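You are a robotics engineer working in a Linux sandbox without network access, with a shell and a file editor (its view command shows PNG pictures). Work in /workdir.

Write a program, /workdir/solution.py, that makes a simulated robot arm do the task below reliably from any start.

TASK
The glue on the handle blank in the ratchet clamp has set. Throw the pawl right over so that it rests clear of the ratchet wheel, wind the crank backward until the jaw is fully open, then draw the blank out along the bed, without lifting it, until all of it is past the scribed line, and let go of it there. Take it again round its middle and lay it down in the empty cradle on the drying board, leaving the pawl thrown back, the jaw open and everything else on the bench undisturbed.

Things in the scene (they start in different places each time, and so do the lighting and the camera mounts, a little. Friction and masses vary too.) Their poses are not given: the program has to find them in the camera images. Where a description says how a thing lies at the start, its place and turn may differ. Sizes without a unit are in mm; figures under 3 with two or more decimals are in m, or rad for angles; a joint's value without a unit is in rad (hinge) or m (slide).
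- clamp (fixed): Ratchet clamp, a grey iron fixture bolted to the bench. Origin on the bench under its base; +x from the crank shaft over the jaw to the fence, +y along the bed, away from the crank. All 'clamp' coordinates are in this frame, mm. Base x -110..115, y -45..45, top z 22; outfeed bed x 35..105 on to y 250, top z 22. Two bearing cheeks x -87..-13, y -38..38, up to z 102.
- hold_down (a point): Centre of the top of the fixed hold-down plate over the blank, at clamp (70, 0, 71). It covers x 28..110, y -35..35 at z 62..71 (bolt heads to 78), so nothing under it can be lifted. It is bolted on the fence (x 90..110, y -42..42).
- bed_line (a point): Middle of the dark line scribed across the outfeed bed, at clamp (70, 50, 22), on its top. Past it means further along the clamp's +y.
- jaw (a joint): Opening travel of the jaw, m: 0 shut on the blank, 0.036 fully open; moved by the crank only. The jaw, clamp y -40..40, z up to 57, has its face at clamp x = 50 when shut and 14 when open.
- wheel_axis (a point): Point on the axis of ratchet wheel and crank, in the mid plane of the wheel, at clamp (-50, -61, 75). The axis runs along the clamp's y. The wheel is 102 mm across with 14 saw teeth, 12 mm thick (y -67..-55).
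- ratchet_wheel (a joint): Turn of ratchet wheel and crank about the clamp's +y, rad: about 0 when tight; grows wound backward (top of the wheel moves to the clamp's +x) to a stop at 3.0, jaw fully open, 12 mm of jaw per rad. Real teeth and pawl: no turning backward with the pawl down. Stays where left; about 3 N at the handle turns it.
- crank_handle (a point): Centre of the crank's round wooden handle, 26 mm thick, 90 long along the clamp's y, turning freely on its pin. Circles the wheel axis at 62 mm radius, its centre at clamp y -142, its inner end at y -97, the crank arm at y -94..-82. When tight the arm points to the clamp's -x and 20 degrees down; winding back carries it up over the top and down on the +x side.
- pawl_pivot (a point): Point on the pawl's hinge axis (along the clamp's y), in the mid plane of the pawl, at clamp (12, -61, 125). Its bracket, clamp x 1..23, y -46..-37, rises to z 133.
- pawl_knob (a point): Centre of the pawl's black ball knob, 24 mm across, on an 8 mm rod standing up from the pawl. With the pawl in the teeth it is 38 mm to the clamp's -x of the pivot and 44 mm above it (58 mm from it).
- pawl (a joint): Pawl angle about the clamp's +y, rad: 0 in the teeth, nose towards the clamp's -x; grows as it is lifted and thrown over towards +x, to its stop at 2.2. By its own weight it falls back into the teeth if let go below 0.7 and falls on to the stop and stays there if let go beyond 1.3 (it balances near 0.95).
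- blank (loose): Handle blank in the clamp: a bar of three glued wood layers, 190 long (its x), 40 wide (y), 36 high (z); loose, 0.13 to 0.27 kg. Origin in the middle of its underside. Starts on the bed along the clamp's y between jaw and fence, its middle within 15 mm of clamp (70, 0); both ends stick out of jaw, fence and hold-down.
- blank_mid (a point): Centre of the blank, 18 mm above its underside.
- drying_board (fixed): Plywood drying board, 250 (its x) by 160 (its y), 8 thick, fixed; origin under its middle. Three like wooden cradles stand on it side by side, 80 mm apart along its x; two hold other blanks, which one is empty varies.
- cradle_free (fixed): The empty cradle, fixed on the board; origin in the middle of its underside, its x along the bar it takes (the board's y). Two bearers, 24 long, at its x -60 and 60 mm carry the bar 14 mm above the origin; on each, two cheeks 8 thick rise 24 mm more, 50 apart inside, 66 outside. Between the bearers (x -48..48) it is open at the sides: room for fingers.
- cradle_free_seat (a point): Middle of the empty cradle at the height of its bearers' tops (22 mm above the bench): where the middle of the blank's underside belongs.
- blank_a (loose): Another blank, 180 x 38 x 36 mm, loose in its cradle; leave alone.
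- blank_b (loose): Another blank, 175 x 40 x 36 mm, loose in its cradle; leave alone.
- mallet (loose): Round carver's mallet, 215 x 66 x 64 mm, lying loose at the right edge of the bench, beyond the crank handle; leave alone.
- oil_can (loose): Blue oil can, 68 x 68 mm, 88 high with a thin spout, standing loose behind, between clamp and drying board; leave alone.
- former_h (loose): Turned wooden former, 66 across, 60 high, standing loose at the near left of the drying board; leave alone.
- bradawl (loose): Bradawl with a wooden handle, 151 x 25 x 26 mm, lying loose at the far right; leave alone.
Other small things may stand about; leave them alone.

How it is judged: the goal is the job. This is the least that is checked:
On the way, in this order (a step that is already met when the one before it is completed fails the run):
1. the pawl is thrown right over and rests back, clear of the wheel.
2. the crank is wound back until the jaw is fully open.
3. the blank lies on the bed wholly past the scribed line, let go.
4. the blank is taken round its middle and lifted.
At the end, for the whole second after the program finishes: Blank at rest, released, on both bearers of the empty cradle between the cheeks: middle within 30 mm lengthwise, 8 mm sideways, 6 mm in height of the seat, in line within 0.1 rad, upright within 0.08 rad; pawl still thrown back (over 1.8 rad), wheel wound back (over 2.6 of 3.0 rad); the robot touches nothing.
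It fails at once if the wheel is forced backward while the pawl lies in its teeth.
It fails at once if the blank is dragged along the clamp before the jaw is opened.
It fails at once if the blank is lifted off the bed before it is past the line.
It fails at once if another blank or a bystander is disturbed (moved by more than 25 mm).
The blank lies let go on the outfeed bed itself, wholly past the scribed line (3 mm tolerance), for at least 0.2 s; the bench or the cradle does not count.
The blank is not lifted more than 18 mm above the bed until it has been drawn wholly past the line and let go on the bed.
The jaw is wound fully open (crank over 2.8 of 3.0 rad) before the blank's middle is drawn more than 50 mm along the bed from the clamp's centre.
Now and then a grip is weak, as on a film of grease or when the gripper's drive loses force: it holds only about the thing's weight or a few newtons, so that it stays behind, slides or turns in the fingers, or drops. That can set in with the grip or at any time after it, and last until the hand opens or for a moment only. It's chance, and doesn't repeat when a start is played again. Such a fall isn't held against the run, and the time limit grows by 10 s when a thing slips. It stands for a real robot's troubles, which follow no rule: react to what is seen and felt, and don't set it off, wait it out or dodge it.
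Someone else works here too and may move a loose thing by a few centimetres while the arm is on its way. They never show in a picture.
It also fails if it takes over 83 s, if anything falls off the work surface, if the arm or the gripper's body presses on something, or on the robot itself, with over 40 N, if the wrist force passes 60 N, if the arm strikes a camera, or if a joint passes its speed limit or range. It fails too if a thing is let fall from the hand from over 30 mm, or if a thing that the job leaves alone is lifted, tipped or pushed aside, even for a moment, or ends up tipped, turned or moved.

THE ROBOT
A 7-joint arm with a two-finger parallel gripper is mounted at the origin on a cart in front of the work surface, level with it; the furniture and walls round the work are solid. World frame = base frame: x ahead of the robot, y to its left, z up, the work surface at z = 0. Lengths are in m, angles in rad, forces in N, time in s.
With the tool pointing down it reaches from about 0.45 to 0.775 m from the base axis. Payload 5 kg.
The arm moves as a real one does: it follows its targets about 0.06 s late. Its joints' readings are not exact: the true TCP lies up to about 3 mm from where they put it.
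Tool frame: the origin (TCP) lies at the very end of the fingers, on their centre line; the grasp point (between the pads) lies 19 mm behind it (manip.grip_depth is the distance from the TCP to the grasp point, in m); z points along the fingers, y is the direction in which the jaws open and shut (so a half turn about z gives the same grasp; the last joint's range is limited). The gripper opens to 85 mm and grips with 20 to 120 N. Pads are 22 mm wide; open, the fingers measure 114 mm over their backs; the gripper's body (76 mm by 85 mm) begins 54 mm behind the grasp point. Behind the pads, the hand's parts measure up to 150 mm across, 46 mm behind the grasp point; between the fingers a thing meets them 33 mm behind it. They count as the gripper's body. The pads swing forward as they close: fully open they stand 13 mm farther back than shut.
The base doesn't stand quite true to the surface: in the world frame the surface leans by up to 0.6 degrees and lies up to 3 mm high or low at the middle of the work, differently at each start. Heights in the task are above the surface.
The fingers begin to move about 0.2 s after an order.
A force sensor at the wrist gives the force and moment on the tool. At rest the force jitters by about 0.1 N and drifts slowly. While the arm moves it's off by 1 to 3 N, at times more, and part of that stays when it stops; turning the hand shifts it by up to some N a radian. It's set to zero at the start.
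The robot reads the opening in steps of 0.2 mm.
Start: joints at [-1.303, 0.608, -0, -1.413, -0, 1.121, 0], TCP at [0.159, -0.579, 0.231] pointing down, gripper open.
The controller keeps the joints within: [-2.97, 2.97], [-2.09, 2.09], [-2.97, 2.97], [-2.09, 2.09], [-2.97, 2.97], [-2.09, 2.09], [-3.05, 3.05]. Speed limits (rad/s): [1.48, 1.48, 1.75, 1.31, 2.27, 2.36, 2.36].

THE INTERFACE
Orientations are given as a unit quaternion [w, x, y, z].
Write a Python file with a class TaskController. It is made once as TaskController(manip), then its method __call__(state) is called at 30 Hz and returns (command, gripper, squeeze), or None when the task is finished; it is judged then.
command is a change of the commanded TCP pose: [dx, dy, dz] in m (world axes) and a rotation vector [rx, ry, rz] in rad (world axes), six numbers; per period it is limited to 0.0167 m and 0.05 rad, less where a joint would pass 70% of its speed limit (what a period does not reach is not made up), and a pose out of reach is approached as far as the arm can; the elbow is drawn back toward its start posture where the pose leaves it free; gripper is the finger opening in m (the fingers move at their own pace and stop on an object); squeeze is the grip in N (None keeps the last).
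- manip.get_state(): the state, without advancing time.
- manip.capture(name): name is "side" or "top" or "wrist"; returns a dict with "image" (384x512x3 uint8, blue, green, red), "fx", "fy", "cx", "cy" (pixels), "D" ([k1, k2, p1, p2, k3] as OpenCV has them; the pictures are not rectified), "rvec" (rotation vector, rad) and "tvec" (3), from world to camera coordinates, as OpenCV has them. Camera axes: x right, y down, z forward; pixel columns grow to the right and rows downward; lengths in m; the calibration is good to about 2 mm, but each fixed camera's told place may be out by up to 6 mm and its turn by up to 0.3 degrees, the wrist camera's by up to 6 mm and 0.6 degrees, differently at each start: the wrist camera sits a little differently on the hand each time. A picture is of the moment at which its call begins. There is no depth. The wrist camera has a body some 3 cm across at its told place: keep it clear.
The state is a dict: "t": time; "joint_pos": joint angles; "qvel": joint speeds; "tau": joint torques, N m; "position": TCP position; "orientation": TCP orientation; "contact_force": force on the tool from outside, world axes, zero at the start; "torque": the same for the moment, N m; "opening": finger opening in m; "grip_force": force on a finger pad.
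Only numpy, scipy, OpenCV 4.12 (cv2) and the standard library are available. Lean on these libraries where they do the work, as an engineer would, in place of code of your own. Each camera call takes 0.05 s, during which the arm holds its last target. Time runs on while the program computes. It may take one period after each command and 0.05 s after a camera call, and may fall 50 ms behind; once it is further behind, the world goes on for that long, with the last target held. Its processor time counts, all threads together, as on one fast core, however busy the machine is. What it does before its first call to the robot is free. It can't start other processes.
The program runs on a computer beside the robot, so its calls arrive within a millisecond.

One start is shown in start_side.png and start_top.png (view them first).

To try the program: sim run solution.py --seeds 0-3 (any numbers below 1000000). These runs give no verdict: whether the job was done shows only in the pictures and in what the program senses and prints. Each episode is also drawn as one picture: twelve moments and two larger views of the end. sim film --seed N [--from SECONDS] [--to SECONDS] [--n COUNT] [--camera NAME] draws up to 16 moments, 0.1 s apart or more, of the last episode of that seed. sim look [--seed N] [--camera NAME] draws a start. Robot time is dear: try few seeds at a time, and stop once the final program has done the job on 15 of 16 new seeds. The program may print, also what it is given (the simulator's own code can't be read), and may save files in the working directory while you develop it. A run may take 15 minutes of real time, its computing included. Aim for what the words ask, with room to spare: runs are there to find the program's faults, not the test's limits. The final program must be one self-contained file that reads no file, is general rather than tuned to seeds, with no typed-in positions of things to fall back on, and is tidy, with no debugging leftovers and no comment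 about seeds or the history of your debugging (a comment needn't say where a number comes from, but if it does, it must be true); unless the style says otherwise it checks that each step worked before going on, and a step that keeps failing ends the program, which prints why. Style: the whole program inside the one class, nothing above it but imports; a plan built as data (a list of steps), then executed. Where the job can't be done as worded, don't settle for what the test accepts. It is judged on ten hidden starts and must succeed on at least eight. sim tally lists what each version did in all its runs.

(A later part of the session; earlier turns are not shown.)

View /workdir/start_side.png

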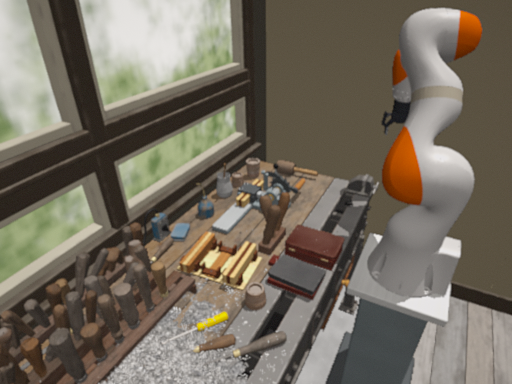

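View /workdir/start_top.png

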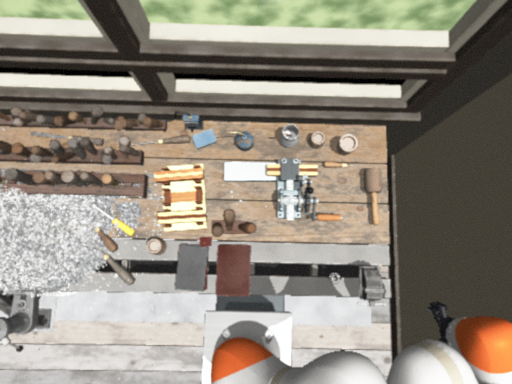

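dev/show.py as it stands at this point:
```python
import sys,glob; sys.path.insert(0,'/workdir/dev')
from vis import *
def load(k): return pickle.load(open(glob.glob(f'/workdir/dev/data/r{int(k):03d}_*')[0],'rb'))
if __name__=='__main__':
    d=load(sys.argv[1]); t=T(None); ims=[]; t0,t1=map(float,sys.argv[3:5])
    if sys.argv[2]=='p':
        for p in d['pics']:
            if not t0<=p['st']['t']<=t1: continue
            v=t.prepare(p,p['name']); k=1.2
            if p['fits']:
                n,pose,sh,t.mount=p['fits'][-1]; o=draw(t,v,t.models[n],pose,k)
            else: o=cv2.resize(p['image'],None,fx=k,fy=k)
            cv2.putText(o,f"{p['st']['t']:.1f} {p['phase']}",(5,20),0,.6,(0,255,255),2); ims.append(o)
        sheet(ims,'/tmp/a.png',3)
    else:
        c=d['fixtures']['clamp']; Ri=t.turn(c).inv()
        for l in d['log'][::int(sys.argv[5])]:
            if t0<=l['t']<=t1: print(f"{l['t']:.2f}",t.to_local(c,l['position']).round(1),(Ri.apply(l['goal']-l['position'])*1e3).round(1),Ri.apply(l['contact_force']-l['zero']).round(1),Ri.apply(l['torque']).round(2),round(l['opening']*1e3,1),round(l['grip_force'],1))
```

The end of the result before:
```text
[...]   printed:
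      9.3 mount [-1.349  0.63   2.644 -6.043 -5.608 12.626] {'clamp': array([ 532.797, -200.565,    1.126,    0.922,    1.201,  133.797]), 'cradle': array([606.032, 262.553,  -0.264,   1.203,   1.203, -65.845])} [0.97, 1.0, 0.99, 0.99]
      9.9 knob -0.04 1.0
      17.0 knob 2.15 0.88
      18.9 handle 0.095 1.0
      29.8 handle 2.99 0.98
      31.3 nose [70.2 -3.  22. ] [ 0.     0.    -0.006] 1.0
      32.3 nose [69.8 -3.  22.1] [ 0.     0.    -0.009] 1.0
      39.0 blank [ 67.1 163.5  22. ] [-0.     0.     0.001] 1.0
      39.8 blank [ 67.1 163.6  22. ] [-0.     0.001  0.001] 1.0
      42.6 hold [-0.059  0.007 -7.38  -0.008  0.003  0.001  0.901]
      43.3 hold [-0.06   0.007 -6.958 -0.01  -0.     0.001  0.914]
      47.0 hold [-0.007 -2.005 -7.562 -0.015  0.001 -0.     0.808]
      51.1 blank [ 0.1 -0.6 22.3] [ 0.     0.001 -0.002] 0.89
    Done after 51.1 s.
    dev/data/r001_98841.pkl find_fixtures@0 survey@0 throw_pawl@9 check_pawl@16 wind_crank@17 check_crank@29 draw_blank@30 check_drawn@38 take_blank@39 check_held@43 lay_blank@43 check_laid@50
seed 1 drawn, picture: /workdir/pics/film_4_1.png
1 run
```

```bash
cd /workdir; python3 dev/show.py 1 p 31 60; python3 dev/show.py 1 l 11.9 14 3;echo;  python3 dev/show.py 1 l 21.7 23.9 3; echo; python3 dev/show.py 1 l 33.5 50 4
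```

View /tmp/a.png

View /workdir/pics/film_4_1.png

```text
11.90 [-27.7 -60.9 155.5] [-0.  -0.1 -0. ] [-0.   0.1 -0. ] [-0.    0.01  0.03] 60.0 0.0
12.00 [-27.7 -61.  155.5] [-0. -0. -0.] [ 0.  -0.2 -0.1] [ 0.01 -0.01  0.02] 60.0 0.0
12.10 [-27.7 -60.9 155.5] [-0.  -0.1 -0. ] [ 0.   0.  -0.2] [ 0.   -0.01  0.02] 51.8 0.0
12.20 [-27.7 -60.9 155.5] [-0.  -0.1 -0. ] [ 0.   0.  -0.2] [0.   0.   0.03] 36.7 0.0
12.30 [-27.7 -60.9 155.5] [-0.  -0.1 -0. ] [-0.   0.1 -0. ] [0.   0.   0.03] 25.3 0.0
12.40 [-27.7 -61.4 155.6] [-0.   0.3 -0.1] [-0.6 -3.9  2.7] [-0.79  0.11 -0.  ] 22.5 19.7
12.50 [-27.7 -61.4 155.6] [0. 0. 0.] [-0.6 -3.5  2.2] [-0.74  0.1   0.  ] 22.5 19.6
12.60 [-27.7 -61.4 155.6] [ 0.   0.1 -0. ] [-0.5 -0.9  0.2] [-0.19  0.07  0.  ] 22.5 19.6
12.70 [-27.7 -61.4 155.6] [ 0.  0. -0.] [-0.6 -1.   0.6] [-0.25  0.11 -0.01] 22.5 19.6
12.80 [-27.7 -61.4 155.6] [0.2 0.1 0.1] [-0.5 -1.1  0.5] [-0.25  0.09  0.01] 22.5 19.6
12.90 [-27.6 -61.4 155.9] [2.  0.  1.7] [-3.4 -2.8 -7.6] [-0.62  0.69  0.  ] 22.5 19.9
13.00 [-25.7 -61.4 157.4] [ 4.3 -0.   3. ] [ -5.8  -5.5 -18.1] [-1.05  1.17  0.02] 22.5 20.4
13.10 [-22.1 -61.5 159.8] [ 5.3 -0.1  3. ] [ -8.3  -4.6 -16.1] [-0.99  1.72  0.04] 22.3 20.9
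13.20 [-16.4 -61.5 163.2] [ 4.3 -0.   2.2] [-1.8 -0.1 -1. ] [-0.03  0.41  0.  ] 22.3 21.8
13.30 [-11.6 -61.5 165.5] [ 4.3 -0.   1.8] [ 0.3 -0.6 -5.5] [-0.2   0.1   0.01] 22.3 21.6
13.40 [ -6.7 -61.5 167.3] [ 4.5 -0.   1.4] [-0.3 -1.7 -6.3] [-0.3   0.15  0.02] 22.3 21.5
13.50 [ -1.7 -61.5 168.7] [ 4.6 -0.   1. ] [-1.1 -1.5 -5.8] [-0.34  0.26  0.01] 22.3 21.5
13.60 [  3.5 -61.5 169.6] [4.7 0.  0.6] [-1.5 -2.3 -5.8] [-0.39  0.36  0.01] 22.3 21.5
13.70 [  8.7 -61.6 170. ] [4.8 0.  0.2] [-1.9 -2.2 -5.7] [-0.42  0.46  0.02] 22.3 21.5
13.80 [ 13.9 -61.6 170. ] [ 4.8  0.1 -0.2] [-1.9 -2.8 -4.9] [-0.46  0.54  0.02] 22.3 21.5
13.90 [ 19.1 -61.6 169.5] [ 4.8  0.1 -0.6] [-2.4 -2.5 -4.2] [-0.5   0.59  0.03] 22.3 21.5
14.00 [ 24.3 -61.6 168.6] [ 4.7  0.1 -1. ] [-2.7 -2.9 -3.7] [-0.55  0.64  0.01] 22.3 21.5

21.78 [-109.9 -142.1   80.5] [-0.1  0.1 -6.1] [ 0.4 -0.2  0.3] [ 0.    0.01 -0.  ] 60.0 0.0
21.88 [-110.  -142.    73.4] [-0.1  0.  -6.1] [-0.3 -0.5  0. ] [ 0.    0.01 -0.01] 60.0 0.0
21.98 [-110.  -142.    66.2] [-0.  -0.  -6.1] [-0.2 -0.6 -0.1] [0.   0.01 0.01] 60.0 0.0
22.08 [-110.  -142.    59.1] [-0.  -0.  -6.1] [ 0.5 -0.2 -0.1] [-0.01 -0.01 -0.  ] 60.0 0.0
22.18 [-110. -142.   52.] [-0.  -0.  -5.7] [ 0.2  0.1 -0.3] [-0.   -0.01  0.  ] 60.0 0.0
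22.28 [-110.  -141.9   45.6] [-0.  -0.1 -2.8] [ 0.3 -0.4 -0.5] [-0.01  0.01 -0.  ] 60.0 0.0
22.38 [-110.1 -141.9   42.6] [ 0.  -0.1 -0.2] [ 0.1 -0.2 -0.6] [-0.01  0.01  0.  ] 60.0 0.0
22.48 [-110.  -142.    42.4] [-0.  -0.   0.1] [ 0.2 -0.2  0. ] [-0.01  0.   -0.  ] 60.0 0.0
22.58 [-110.  -142.    42.4] [-0. -0.  0.] [0. 0. 0.] [-0.01 -0.    0.  ] 60.0 0.0
22.68 [-110.  -142.    42.4] [-0. -0.  0.] [0.  0.1 0.1] [-0. -0. -0.] 60.0 0.0
22.78 [-110.  -142.    42.4] [-0. -0.  0.] [-0.   0.1  0. ] [-0.01  0.    0.  ] 60.0 0.0
22.88 [-110.  -142.    42.4] [-0. -0.  0.] [-0.   0.1 -0.1] [-0.01  0.   -0.  ] 46.9 0.0
22.98 [-110.  -142.    42.4] [-0. -0.  0.] [-0.   0.  -0.1] [0. 0. 0.] 31.8 0.0
23.08 [-110.2 -142.    42.4] [ 0.1 -0.   0. ] [-4.9 -0.6 -0.2] [-0.18  0.98 -0.04] 26.1 2.3
23.18 [-110.4 -142.    42.4] [ 0.3 -0.   0.1] [-4.5 -0.2  1.5] [-0.05  0.91 -0.13] 24.9 20.5
23.28 [-110.5 -142.    42.4] [-0. -0. -0.] [-3.6  0.2  2.5] [ 0.02  0.75 -0.16] 24.3 43.2
23.38 [-110.5 -142.    42.4] [ 0.1 -0.  -0. ] [-1.4  0.4  2.3] [ 0.08  0.29 -0.18] 24.3 43.3
23.48 [-110.5 -142.    42.4] [ 0.1 -0.  -0. ] [-1.6  0.4  2.3] [ 0.07  0.33 -0.17] 24.3 43.3
23.58 [-110.5 -142.    42.4] [-0.1 -0.   0.7] [-1.3  0.2  0.8] [ 0.01  0.25 -0.17] 24.3 43.2
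23.68 [-110.8 -141.9   43.5] [-0.6 -0.1  3.5] [ 0.2 -1.3 -5.4] [-0.3   0.01 -0.18] 24.3 42.7
23.78 [-111.8 -141.9   47.6] [-0.4 -0.1  4.9] [-1.4 -1.6 -4.9] [-0.26  0.32 -0.17] 24.3 42.6
23.88 [-112.6 -141.9   53.1] [ 0.1 -0.1  5. ] [-3.4 -0.7 -5.1] [-0.2   0.7  -0.16] 24.3 42.6

33.51 [69.8 75.  48.2] [-0.1 -0.  -6.1] [-0.3 -0.1  0.2] [-0.01  0.01  0.01] 85.0 0.0
33.64 [69.8 75.  38.7] [-0.1 -0.  -5.7] [0.4 0.1 0.5] [-0.01  0.   -0.01] 85.0 0.0
33.77 [69.7 75.1 30.8] [ 0.  -0.1 -1.6] [ 0.4  0.1 -1.4] [-0.02  0.    0.01] 85.0 0.0
33.91 [69.7 75.  29. ] [ 0.  -0.   0.1] [-0.1  0.1 -0.2] [-0.01  0.01 -0.01] 85.0 0.0
34.04 [69.8 75.  29.1] [-0. -0.  0.] [-0.  0. -0.] [-0.  0. -0.] 85.0 0.0
34.17 [69.8 75.  29.1] [-0.1 -0.   0. ] [-0.  0.  0.] [-0.    0.01 -0.  ] 85.0 0.0
34.31 [69.8 75.  29.1] [-0. -0.  0.] [-0.  0. -0.] [-0.01  0.01 -0.01] 77.2 0.0
34.44 [69.8 75.  29.1] [-0. -0.  0.] [-0.   0.   0.1] [-0.01 -0.   -0.  ] 58.5 0.0
34.58 [69.8 75.  29.1] [-0.1 -0.  -0. ] [-3.1  1.3 15.4] [ 0.18  0.84 -0.26] 39.9 19.0
34.71 [69.8 75.  29.3] [-0.  -0.  -0.1] [-2.   0.6  7. ] [ 0.11  0.56 -0.38] 39.4 39.6
34.84 [69.8 75.  29.3] [ 0.  -0.  -0.1] [-2.   0.6  5.7] [ 0.11  0.59 -0.37] 39.4 39.5
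34.98 [69.8 75.  29.3] [ 0.   0.4 -0. ] [-1.9  0.5  5.5] [ 0.08  0.57 -0.37] 39.4 39.5
35.11 [69.7 76.8 29.3] [-0.   5.9 -0. ] [-1.3 -3.1  2.9] [-0.42  0.41 -0.16] 39.4 39.7
35.24 [69.6 86.6 29.3] [-0.1  8.  -0. ] [-1.5 -1.7  1.3] [-0.27  0.33 -0.14] 39.4 39.8
35.38 [69.4 98.9 29.3] [-0.1  7.8 -0. ] [-0.3 -0.6  1.3] [-0.22  0.19 -0.06] 39.4 39.9
35.51 [ 69.3 111.   29.3] [-0.2  7.8 -0. ] [ 0.5 -1.5  1.4] [-0.19  0.06  0.02] 39.4 39.9
35.64 [ 69.1 123.   29.3] [-0.2  7.8 -0. ] [ 0.3 -1.1  1.2] [-0.18  0.06  0.02] 39.4 39.9
35.77 [ 68.9 135.1  29.3] [-0.2  7.8 -0. ] [ 0.2 -0.7  1.3] [-0.2   0.06  0.01] 39.4 39.9
35.91 [ 68.7 147.2  29.3] [-0.2  7.8 -0. ] [-0.2 -0.8  1.7] [-0.2   0.06  0.  ] 39.4 39.9
36.04 [ 68.5 159.3  29.3] [-0.2  7.8 -0. ] [-0.1 -0.8  1. ] [-0.21  0.07  0.01] 39.4 39.9
36.17 [ 68.3 171.3  29.3] [-0.2  7.8 -0. ] [-0.4 -1.   1.2] [-0.21  0.06  0.01] 39.4 39.9
36.31 [ 68.1 183.4  29.3] [-0.2  7.8 -0. ] [ 0.3 -1.2  0.7] [-0.2   0.06  0.01] 39.4 39.9
36.44 [ 67.9 195.5  29.3] [-0.2  7.8 -0.1] [-0.4 -1.5  2.2] [-0.25  0.08  0.02] 39.4 39.9
36.58 [ 67.7 207.5  29.3] [-0.2  7.8 -0.1] [-0.1 -1.2  2.4] [-0.24  0.07  0.02] 39.4 39.9
36.71 [ 67.5 219.6  29.3] [-0.2  7.8 -0.1] [ 0.3 -1.4  2.5] [-0.25  0.07  0.02] 39.4 39.9
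36.84 [ 67.3 231.6  29.3] [-0.2  6.6 -0.1] [-0.3 -1.1  1.4] [-0.24  0.07  0.01] 39.4 39.9
36.98 [ 67.2 240.1  29.3] [-0.1  0.9 -0.1] [-0.2  0.3  2.5] [-0.18  0.09  0.02] 39.4 40.0
37.11 [ 67.2 241.1  29.3] [-0.1 -0.1 -0.1] [ 0.2 -0.   2.4] [-0.03  0.06  0.05] 39.4 39.9
37.24 [ 67.2 241.   29.3] [-0.1  0.  -0.1] [ 0.2 -0.4  2.4] [-0.09  0.06  0.04] 39.4 40.0
37.38 [ 67.1 241.   29.3] [-0.1  0.  -0. ] [ 0.1 -0.1  0.1] [0.   0.01 0.  ] 47.7 0.0
37.51 [ 67.1 241.   29.3] [-0.  -0.   1.6] [ 0.2 -0.2 -0.2] [ 0.   -0.01 -0.  ] 57.4 0.0
37.64 [ 66.8 241.1  34.6] [ 0.2 -0.  13.3] [ 0.4  0.2 -2.8] [-0.    0.01 -0.  ] 57.4 0.0
37.77 [ 66.8 241.1  58.5] [ 0.2 -0.  18.6] [ 0.6  0.1 -1.2] [-0.01 -0.    0.01] 57.4 0.0
37.91 [ 67.3 241.   83.5] [-0.4  0.   5.3] [0.2 0.3 3.4] [ 0.    0.01 -0.  ] 57.4 0.0
38.04 [ 67.2 241.1  89.4] [-0.3 -0.  -0.2] [-0.1  0.1  0.4] [-0.01  0.    0.01] 57.4 0.0
38.17 [ 67.  241.1  89.3] [-0.1 -0.4  0.3] [ 0.   0.1 -0. ] [ 0.01  0.   -0.  ] 57.4 0.0
38.31 [ 66.9 239.1  90.9] [ 0.1 -7.6  6. ] [-0.1  1.8 -1.6] [ 0.11  0.01 -0.01] 57.4 0.0
38.44 [ 66.8 224.  103.1] [  0.1 -18.2  14.5] [ 0.   4.1 -1. ] [0.1 0.  0. ] 70.2 0.0
38.58 [ 67.1 195.2 126.2] [ -0.1 -17.5  14.1] [ 0.8 -0.1  0.1] [-0.04  0.    0.  ] 84.8 0.0
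38.71 [ 67.2 170.7 145.8] [-0.2 -6.5  5.3] [-0.2 -2.2  2.5] [-0.14 -0.   -0.01] 85.0 0.0
38.84 [ 67.2 163.  152. ] [-0.2  0.   0.1] [-0.  -1.   0.7] [-0.06 -0.    0.01] 85.0 0.0
38.98 [ 67.1 163.  152.1] [-0.1  0.  -0. ] [ 0.   0.1 -0. ] [-0.    0.01  0.  ] 85.0 0.0
39.26 [ 67.1 163.  151.7] [-0.1  0.  -3.3] [-0.1  0.3  1.2] [-0.    0.01  0.  ] 85.0 0.0
39.39 [ 67.3 163.1 143.7] [ -0.2   0.2 -11. ] [-0.8  0.5  1.8] [-0.02  0.   -0.01] 85.0 0.0
39.52 [ 67.2 163.5 127.6] [ 0.   0.1 -5.1] [-0.1  0.1 -2. ] [-0.02  0.    0.01] 85.0 0.0
39.66 [ 67.1 163.6 121.9] [ 0.1 -0.   0.1] [ 0.1  0.  -0.3] [-0.01  0.    0.  ] 85.0 0.0
39.79 [ 67.2 163.6 122. ] [-0. -0. -0.] [0.2 0.2 0.3] [-0.01 -0.    0.01] 85.0 0.0
40.04 [ 67.3 163.5 121. ] [-0.1  0.  -5.6] [ 0.1 -0.5  1.4] [-0.    0.01 -0.01] 85.0 0.0
40.17 [ 67.6 163.5 108.3] [ -0.4   0.  -17.3] [-0.1  0.8  2.2] [-0.03 -0.   -0.  ] 85.0 0.0
40.31 [ 67.2 163.6  81.8] [ -0.   -0.  -11.3] [ 0.7  0.2 -1.8] [-0.    0.01 -0.  ] 85.0 0.0
40.44 [ 66.9 163.6  67.9] [ 0.3 -0.1 -0.9] [ 0.   0.  -1.6] [-0.01  0.01  0.  ] 85.0 0.0
40.58 [ 67.2 163.6  66.9] [ 0.  -0.   0.1] [ 0.1 -0.1  0.1] [-0.02  0.01  0.  ] 85.0 0.0
40.71 [ 67.2 163.6  67. ] [-0.  0. -0.] [-0.   0.1 -0. ] [-0.01 -0.   -0.  ] 85.0 0.0
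40.84 [ 67.3 163.6  66.3] [-0.1  0.  -3.2] [0.  0.2 1. ] [-0.01 -0.    0.  ] 85.0 0.0
40.98 [ 67.3 163.6  60.1] [-0.2  0.  -6.1] [0.4 0.1 1.1] [-0.    0.01 -0.  ] 85.0 0.0
41.11 [ 67.2 163.6  50.5] [-0.1 -0.  -6.1] [0.  0.  0.4] [-0.    0.01 -0.  ] 85.0 0.0
41.24 [ 67.2 163.6  41. ] [-0.1 -0.  -6. ] [ 0.  -0.1 -0.2] [-0.    0.01 -0.01] 85.0 0.0
41.38 [ 67.1 163.6  32.2] [ 0.  -0.  -2.8] [-0.2 -0.1  0. ] [-0.01  0.01  0.01] 85.0 0.0
41.51 [ 67.1 163.6  28.9] [ 0.1 -0.   0.1] [-0.2  0.  -0.2] [-0.02 -0.   -0.01] 85.0 0.0
41.64 [ 67.2 163.6  29. ] [-0. -0.  0.] [-0.3  0.2  0.1] [-0.02 -0.   -0.01] 85.0 0.0
41.77 [ 67.2 163.6  29. ] [-0. -0.  0.] [-0.  0.  0.] [-0.   -0.01 -0.01] 85.0 0.0
41.91 [ 67.2 163.6  29. ] [-0.1 -0.   0. ] [-0.1 -0.1 -0. ] [-0.01  0.01 -0.01] 81.7 0.0
42.04 [ 67.2 163.6  29. ] [-0. -0.  0.] [-0.1  0.1  0.1] [ 0.    0.01 -0.01] 63.5 0.0
42.17 [ 67.2 163.6  29. ] [-0. -0.  0.] [ 0.  -0.   0.1] [-0.01  0.   -0.01] 43.5 0.0
42.31 [ 67.3 163.6  29.1] [0. 0. 0.] [-0.6  0.1  4.9] [ 0.01  0.29 -0.05] 39.9 19.7
42.44 [ 67.3 163.5  29.3] [-0.1  0.  -0.2] [-1.5  0.1  7.6] [ 0.    0.5  -0.03] 39.0 59.5
42.58 [ 67.4 163.5  29.3] [-0.1  0.  -0.2] [-1.3  0.   7.7] [ 0.02  0.49 -0.04] 39.0 59.5
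42.76 [ 67.3 163.6  29.5] [-0.1 -0.   2.7] [-0.1 -0.1 -3.5] [-0.01  0.   -0.  ] 39.0 60.3
42.89 [ 67.  163.7  36. ] [ 0.2 -0.1  9.3] [-0.   0.2 -4.2] [ 0.   -0.   -0.01] 39.0 60.3
43.02 [ 67.3 163.6  49.4] [-0.  -0.   4.3] [ 0.  -0.6 -0.9] [-0.  0. -0.] 39.0 60.3
43.16 [ 67.3 163.6  54.1] [-0.1  0.  -0. ] [ 0.  -0.1 -2.1] [-0.    0.01 -0.01] 39.0 60.3
43.29 [ 67.2 163.6  54. ] [ 0.  -0.   0.2] [ 0.   0.1 -2.7] [-0.    0.01 -0.  ] 39.0 60.3
43.48 [ 67.1 163.6  55.1] [ 0.1 -0.   6.4] [ 0.1  0.1 -4.3] [-0.01  0.    0.01] 39.0 60.3
43.61 [ 66.8 163.7  69.4] [ 0.4 -0.1 21.1] [-0.1 -0.5 -5.6] [0.02 0.02 0.  ] 39.0 60.3
43.74 [ 67.  163.7 104.5] [ 0.1 -0.  26.6] [-0.7  0.2 -2.7] [ 0.01  0.01 -0.  ] 39.0 60.3
43.88 [ 67.1 163.7 145.7] [-0.1  0.  26.4] [ 0.1 -0.5 -2.3] [-0.    0.03 -0.  ] 39.0 60.3
44.01 [ 67.1 163.7 186.7] [-0.1  0.  24.8] [-0.3  0.1 -1.8] [0.   0.01 0.  ] 39.0 60.3
44.14 [ 67.2 163.7 222.4] [-0.2  0.  12.6] [ 0.  -0.1  0.5] [-0.    0.02  0.01] 39.0 60.4
44.27 [ 67.3 163.7 237.8] [-0.3  0.   1. ] [-0.3  0.  -0.8] [ 0.01  0.   -0.  ] 39.0 60.4
44.41 [ 67.  163.8 238.8] [-0. -0. -0.] [ 0.1 -0.1 -2.9] [-0.    0.02  0.  ] 39.0 60.4
44.54 [ 67.1 164.1 238.7] [0.8 3.3 0.1] [-0.1 -1.3 -2.7] [-0.07  0.01 -0.  ] 39.0 60.4
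44.67 [ 69.2 172.9 238.7] [ 4.  17.   0.1] [-1.2 -3.8 -3.6] [-0.25  0.07  0.01] 39.0 60.3
44.81 [ 76.2 202.5 238.7] [ 5.9 25.2  0.1] [ 1.5 -2.  -2.4] [-0.09  0.03  0.  ] 39.0 60.3
44.94 [ 85.4 241.8 238.6] [ 5.9 25.3  0.1] [ 0.2 -0.3 -3.7] [-0.    0.01  0.01] 39.0 60.3
45.08 [ 94.7 281.2 238.5] [ 5.9 25.2  0.1] [-1.1 -0.4 -2.3] [0.   0.01 0.01] 39.0 60.3
45.21 [104.  320.6 238.4] [ 5.9 25.2  0.1] [-0.5 -0.1 -2.6] [ 0.    0.01 -0.  ] 39.0 60.3
45.34 [113.3 359.8 238.4] [ 5.9 25.3  0. ] [-0.2 -0.4 -2.5] [-0.01  0.   -0.  ] 39.0 60.3
45.48 [122.6 399.2 238.3] [ 5.6 23.7  0.1] [ 0.1  0.  -1.1] [ 0.03  0.   -0.01] 39.0 60.3
45.61 [130.5 433.5 238.2] [ 2.9 11.9  0.1] [ 1.3  1.8 -1.9] [ 0.2  -0.03 -0.  ] 39.0 60.3
45.74 [133.9 448.3 238.1] [0.4 0.8 0.2] [ 0.2  1.2 -2.7] [ 0.13 -0.03 -0.  ] 39.0 60.3
45.88 [134.3 449.2 238.2] [ 0.  -0.1  0.2] [-0.2 -0.5 -2.6] [-0.01  0.01 -0.  ] 39.0 60.3
46.01 [134.3 449.1 237.9] [-0.  -0.  -3.2] [-0.2 -0.6 -1.7] [-0.    0.02 -0.  ] 39.0 60.3
46.14 [134.5 449.2 229.1] [ -0.2  -0.1 -16.7] [0.2 0.3 0.4] [-0.    0.01 -0.01] 39.0 60.3
46.27 [134.6 449.2 199.7] [ -0.3  -0.1 -24.9] [ 0.2 -0.4 -1.4] [-0.01  0.   -0.01] 39.0 60.3
46.41 [134.4 449.2 160.7] [ -0.  -0. -25.] [-0.9  1.6 -3.8] [-0.    0.01  0.01] 39.0 60.3
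46.54 [134.3 449.1 121.6] [ -0.    0.  -24.5] [-0.7  0.1 -1.9] [-0.   -0.    0.01] 39.0 60.3
46.67 [134.2 449.1  85. ] [  0.1   0.  -15.6] [-0.5  0.3 -5.9] [-0.02  0.    0.  ] 39.0 60.3
46.81 [133.9 449.1  64.8] [ 0.4  0.1 -2.3] [-0.  -0.6 -5.6] [-0.01  0.01 -0.  ] 39.0 60.3
46.94 [134.2 449.1  62. ] [0.2 0.  0.3] [-0.1  0.1 -2.5] [-0.01  0.01 -0.  ] 39.0 60.3
47.12 [134.3 449.2  62.2] [0.  0.  0.1] [-0.1 -0.2 -2.5] [-0.01  0.01 -0.  ] 39.0 60.3
47.26 [134.3 449.2  62.2] [ 0.   0.  -0.2] [0.  0.  0.1] [ 0.    0.02 -0.  ] 39.0 60.3
47.39 [134.3 449.2  61.2] [-0.  -0.  -1.8] [-0.1 -0.3  0.4] [-0.02  0.01  0.01] 39.0 60.3
47.52 [134.3 449.2  58.2] [ 0.  0. -2.] [ 0.3 -0.   0.1] [-0.01  0.01 -0.  ] 39.0 60.3
47.66 [134.3 449.2  54.9] [ 0. -0. -2.] [ 0.1 -0.2  0. ] [-0.01  0.    0.  ] 39.0 60.3
47.79 [134.3 449.2  51.6] [ 0.  0. -2.] [0.2 0.4 0.2] [-0.01  0.02  0.  ] 39.0 60.3
47.92 [134.3 449.2  48.3] [ 0.  0. -2.] [0.2 0.1 0.1] [0.   0.01 0.  ] 39.0 60.3
48.06 [134.3 449.2  45. ] [ 0.  0. -2.] [ 0.5 -0.4  0.4] [-0.01  0.02  0.01] 39.0 60.3
48.19 [134.3 449.2  41.7] [ 0.  0. -2.] [ 0.7 -0.  -0.2] [-0.01  0.02  0.01] 39.0 60.3
48.33 [134.3 449.2  38.4] [ 0.  0. -2.] [ 0.1 -0.1  0.1] [-0.01  0.01  0.01] 39.0 60.3
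48.46 [134.3 449.2  35.3] [ 0.1  0.  -0.9] [-0.  -0.1 -0.3] [-0.01  0.01 -0.  ] 39.0 60.3
48.59 [134.3 449.2  34.2] [0.1 0.  0.1] [ 0.2 -0.  -0.1] [0.   0.01 0.  ] 39.0 60.3
48.73 [134.3 449.2  34. ] [ 0.  -0.  -0.6] [ 0.  -0.   0.1] [ 0.    0.   -0.01] 39.0 60.3
48.86 [134.3 449.2  32.7] [ 0.   0.  -0.9] [ 0.2 -0.1  0.1] [-0.01  0.01  0.01] 39.0 60.3
48.99 [134.3 449.2  31. ] [ 0.1  0.  -0.9] [ 0.1 -0.   0.1] [-0.01  0.01  0.01] 39.0 60.3
49.12 [134.3 449.2  29.4] [ 0.1  0.  -0.9] [ 0.2 -0.4  0.1] [-0.01  0.    0.  ] 39.0 60.3
49.26 [134.3 449.2  28.7] [-0.  -0.  -0.1] [-1.5 -0.5  6.8] [-0.23  0.54 -0.02] 39.0 61.2
49.39 [134.3 449.2  28.7] [ 0.   0.  -0.1] [-1.3 -0.5  6. ] [-0.21  0.45 -0.01] 39.0 61.0
49.52 [134.4 449.2  28.6] [-0.  -0.   0.1] [ 0.  -0.1  2.5] [-0.01  0.01 -0.01] 56.3 0.0
49.66 [134.3 449.2  29.6] [0.  0.  6.2] [-0.4 -0.3  0.6] [-0.01  0.   -0.  ] 57.1 0.0
49.79 [134.  449.1  43.4] [ 0.3  0.1 19.1] [-0.1 -0.1 -0.5] [-0.01  0.01 -0.01] 57.1 0.0
49.92 [134.4 449.3  72.5] [-0.1 -0.  12.4] [-0.1  0.3  4.4] [-0.01  0.   -0.  ] 57.1 0.0
```

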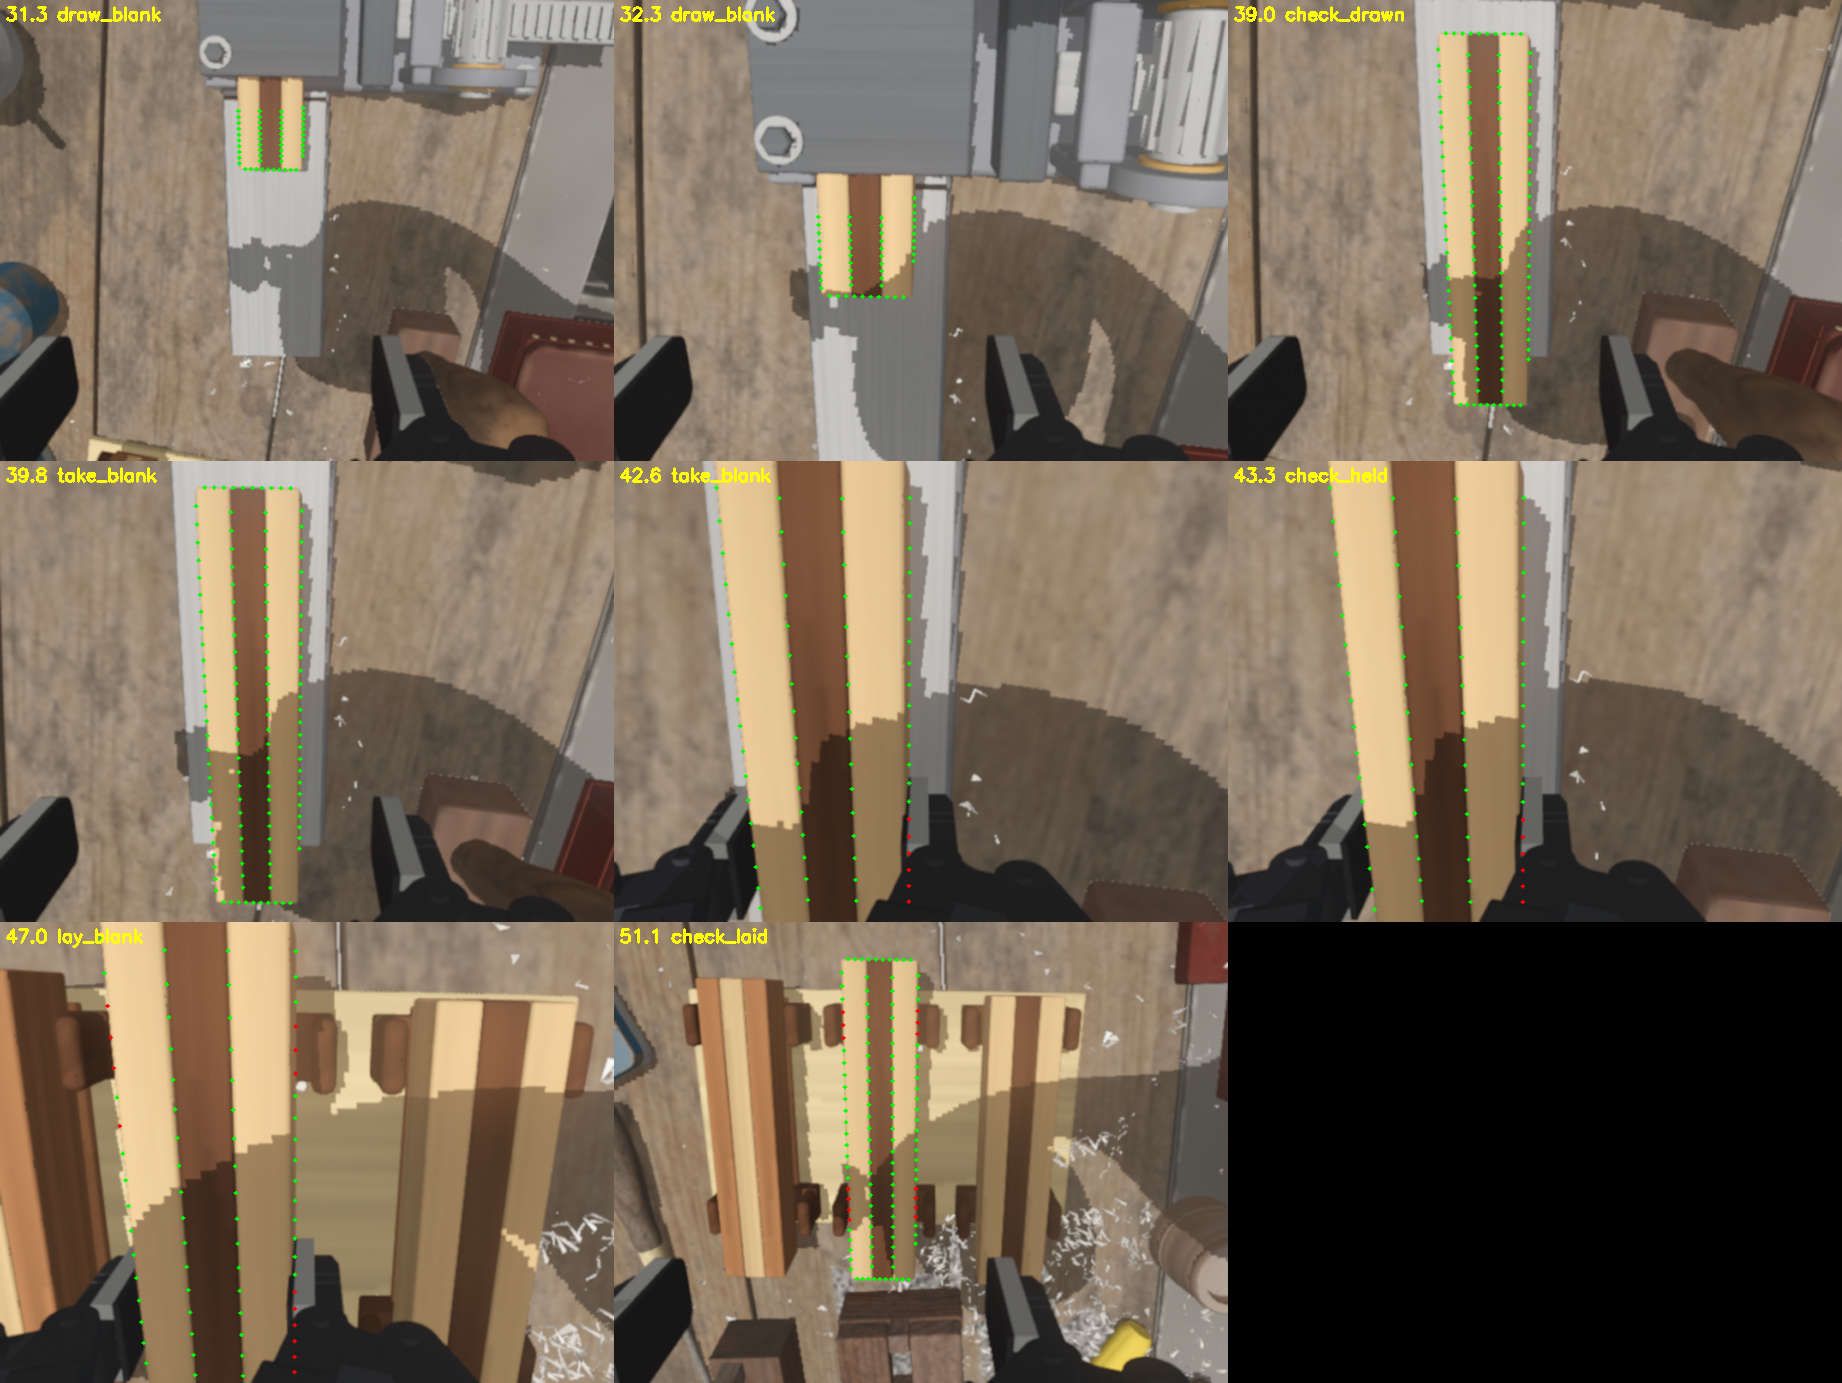

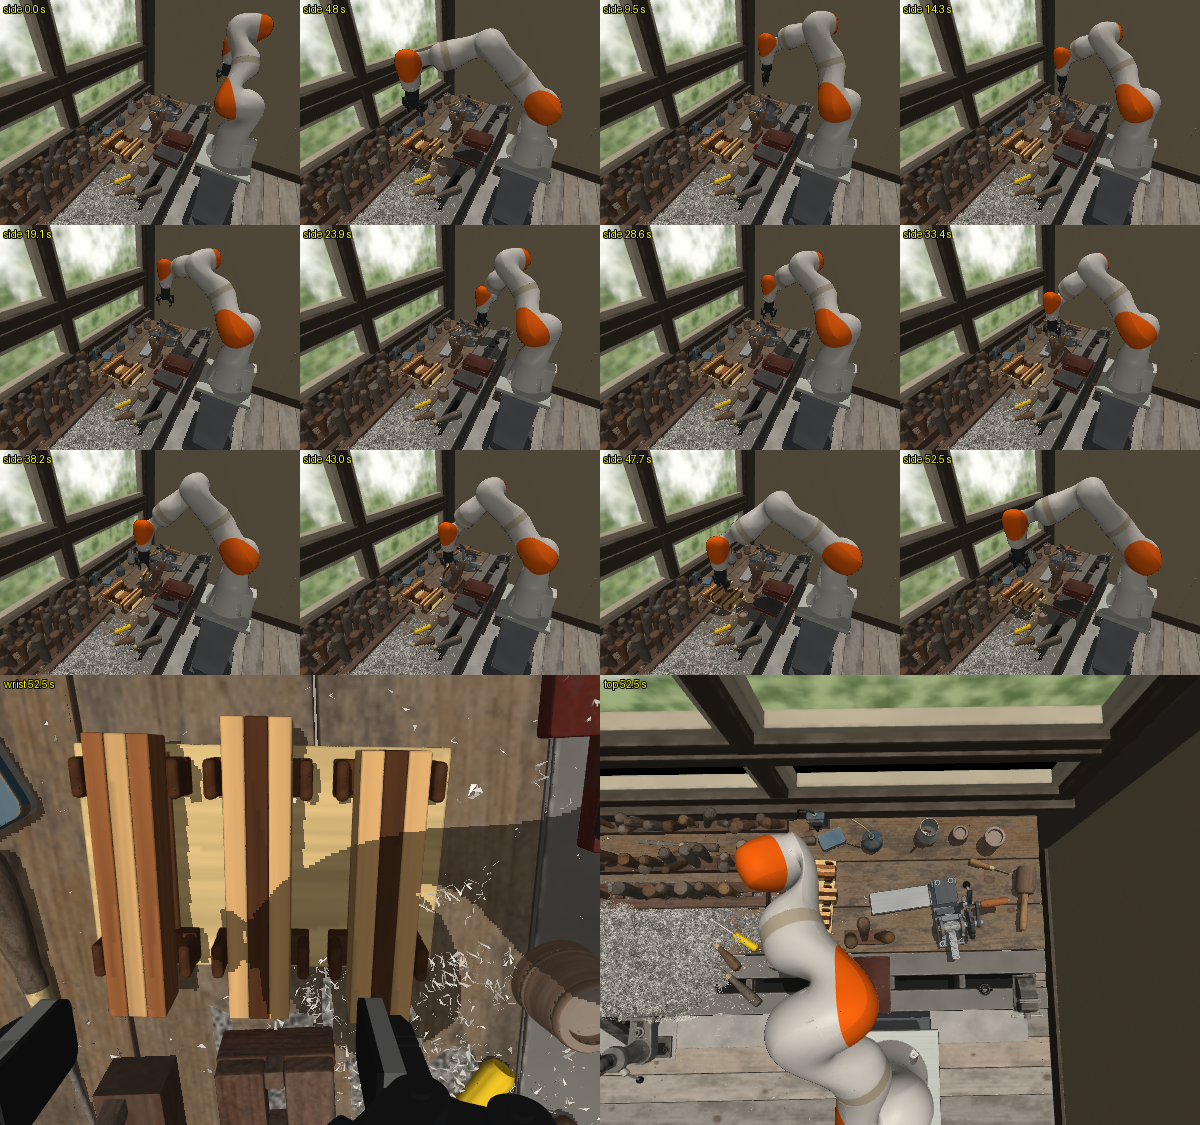

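```bash
cd /workdir; for s in $(seq 32 130); do sim look --seed $s --camera top >/dev/null; done
cat > /tmp/d.py <<'E'
import sys; sys.path.insert(0,'dev')
from show import *
d=load(0); t=T(None); ref=t.prepare(d['pics'][0],'top')
sift=cv2.SIFT_create(); mask=np.zeros((384,512),np.uint8); mask[115:300,:390]=255
g=lambda im:cv2.resize(cv2.cvtColor(im,6),None,fx=2,fy=2)
m2=cv2.resize(mask,None,fx=2,fy=2); k0,d0=sift.detectAndCompute(g(ref['image']),m2); out=[]
for s in range(131):
    im=cv2.imread(f'pics/look_{s+1 if s<8 else s+2}.png'); k,dd=sift.detectAndCompute(g(im),m2)
    ms=[a for a,b in cv2.BFMatcher().knnMatch(dd,d0,2) if a.distance<.75*b.distance]
    H,inl=cv2.estimateAffine2D(np.float32([k[a.queryIdx].pt for a in ms])/2,np.float32([k0[a.trainIdx].pt for a in ms])/2,ransacReprojThreshold=1.5)
    v=dict(ref); v['image']=cv2.warpAffine(im,H,(512,384)); (c,cs),(b,bs)=t.rough_fixtures(v); v=t.prepare(v,'top')
    c=t.fit(v,t.models['clamp'],t.search(v,t.models['clamp'],t.fan(c,.06),.01),[.01,.01,1e-4,1e-4,1e-4,.05])[0]+[-.002,-.002,0,0,0,0]
    P=t.to_world(c,[(67,y,0) for y in range(70,242,4)])[:,:2]; dist=np.linalg.norm(P-[.496,.07],axis=1)
    out.append([s,*c[[0,1,5]],cs,*b[[0,1,5]],bs,dist.min(),dist[23],*P[-1]])
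o=np.array(out); np.save('dev/layouts.npy',o); print(o[:2],o.min(0),o.max(0),o[np.argsort(o[:,9])[:12]],o[np.argsort(o[:,8])[:5]],o[np.argsort(o[:,4])[:3]],sep='\n')
d=load(1); t.mount=d['mount']; t.fixtures=d['fixtures']; ims=[]
for p in d['pics'][4:7]:
    v=t.prepare(p,'wrist'); ims.append(cv2.resize(p['image'][150:,180:450],None,fx=2.4,fy=2.4)); print(t.find_angle(v,'handle',t.CRANK,.4))
sheet(ims,'/tmp/b.png',3)
E
python3 /tmp/d.py
```

```text
[[ 0.      0.5269 -0.2323 -0.2173  1.8624  0.655   0.235  -0.25    2.0045  0.17    0.2058  0.6436 -0.0143]
 [ 1.      0.5337 -0.1988  0.1255  1.7387  0.605   0.265  -0.1     2.1518  0.0783  0.1303  0.5704  0.0457]]
[ 0.      0.4852 -0.2979 -0.2228  1.1678  0.475   0.235  -0.3     1.2651  0.0562  0.0905  0.5506 -0.0527]
[130.       0.6225  -0.1151   0.1463   1.921    0.68     0.3      0.15     2.4115   0.2348   0.2482   0.7301   0.1228]
[[ 99.       0.5166  -0.1882   0.1361   1.8912   0.55     0.27    -0.2      2.2168   0.0562   0.1099   0.5506   0.0567]
 [ 34.       0.5012  -0.1501   0.013    1.7105   0.66     0.265    0.       2.1273   0.0694   0.0905   0.5651   0.0888]
 [129.       0.5236  -0.1814   0.1051   1.72     0.515    0.245    0.1      2.106    0.0697   0.1136   0.5653   0.0623]
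 [116.       0.521   -0.2149   0.1266   1.6053   0.495    0.295   -0.2      2.1598   0.0734   0.1358   0.5574   0.0297]
 [118.       0.5319  -0.1736   0.1194   1.82     0.525    0.26     0.05     2.1242   0.074    0.1117   0.57     0.0707]
 [  1.       0.5337  -0.1988   0.1255   1.7387   0.605    0.265   -0.1      2.1518   0.0783   0.1303   0.5704   0.0457]
 [ 30.       0.5114  -0.18     0.0017   1.6416   0.66     0.27    -0.05     2.0422   0.0829   0.1203   0.578    0.0581]
 [ 20.       0.5058  -0.1448  -0.0289   1.5498   0.575    0.29    -0.15     1.8445   0.083    0.0982   0.5796   0.0911]
 [ 24.       0.5049  -0.1461  -0.0369   1.6624   0.67     0.25    -0.15     2.1039   0.0838   0.0995   0.5806   0.0893]
 [127.       0.5336  -0.2119   0.1128   1.5569   0.575    0.255   -0.2      1.7236   0.0861   0.1422   0.5733   0.0322]
 [ 69.       0.5316  -0.1808   0.0454   1.6631   0.57     0.26     0.       2.2173   0.0923   0.1282   0.5877   0.06  ]
 [ 65.       0.4852  -0.1954  -0.1415   1.606    0.555    0.285   -0.25     2.0171   0.0974   0.1387   0.5851   0.0308]]
[[25.      0.5746 -0.1894 -0.0863  1.6987  0.59    0.25    0.1     1.2651  0.1682  0.1902  0.6619  0.0419]
 [76.      0.6088 -0.124   0.0381  1.758   0.475   0.3    -0.25    1.3393  0.1723  0.1761  0.6667  0.1164]
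 [23.      0.5638 -0.2054 -0.1873  1.6674  0.505   0.27   -0.15    1.6399  0.186   0.2083  0.674   0.0159]
 [56.      0.542  -0.2168  0.0417  1.6279  0.59    0.25   -0.05    1.6605  0.1129  0.1618  0.599   0.0238]
 [52.      0.5518 -0.2215 -0.2228  1.8232  0.51    0.255  -0.1     1.6703  0.189   0.216   0.6698 -0.0042]]
[[ 94.       0.5962  -0.1213  -0.2012   1.1678   0.515    0.27     0.05     1.9558   0.2034   0.2035   0.7094   0.0985]
 [ 78.       0.5973  -0.1754   0.0843   1.1928   0.635    0.255   -0.2      1.7242   0.1481   0.1732   0.644    0.0674]
 [111.       0.5244  -0.2058   0.0198   1.3271   0.605    0.27     0.       1.6966   0.0977   0.1454   0.5866   0.0335]]
0.095
0.095
0.10999999999999999
```

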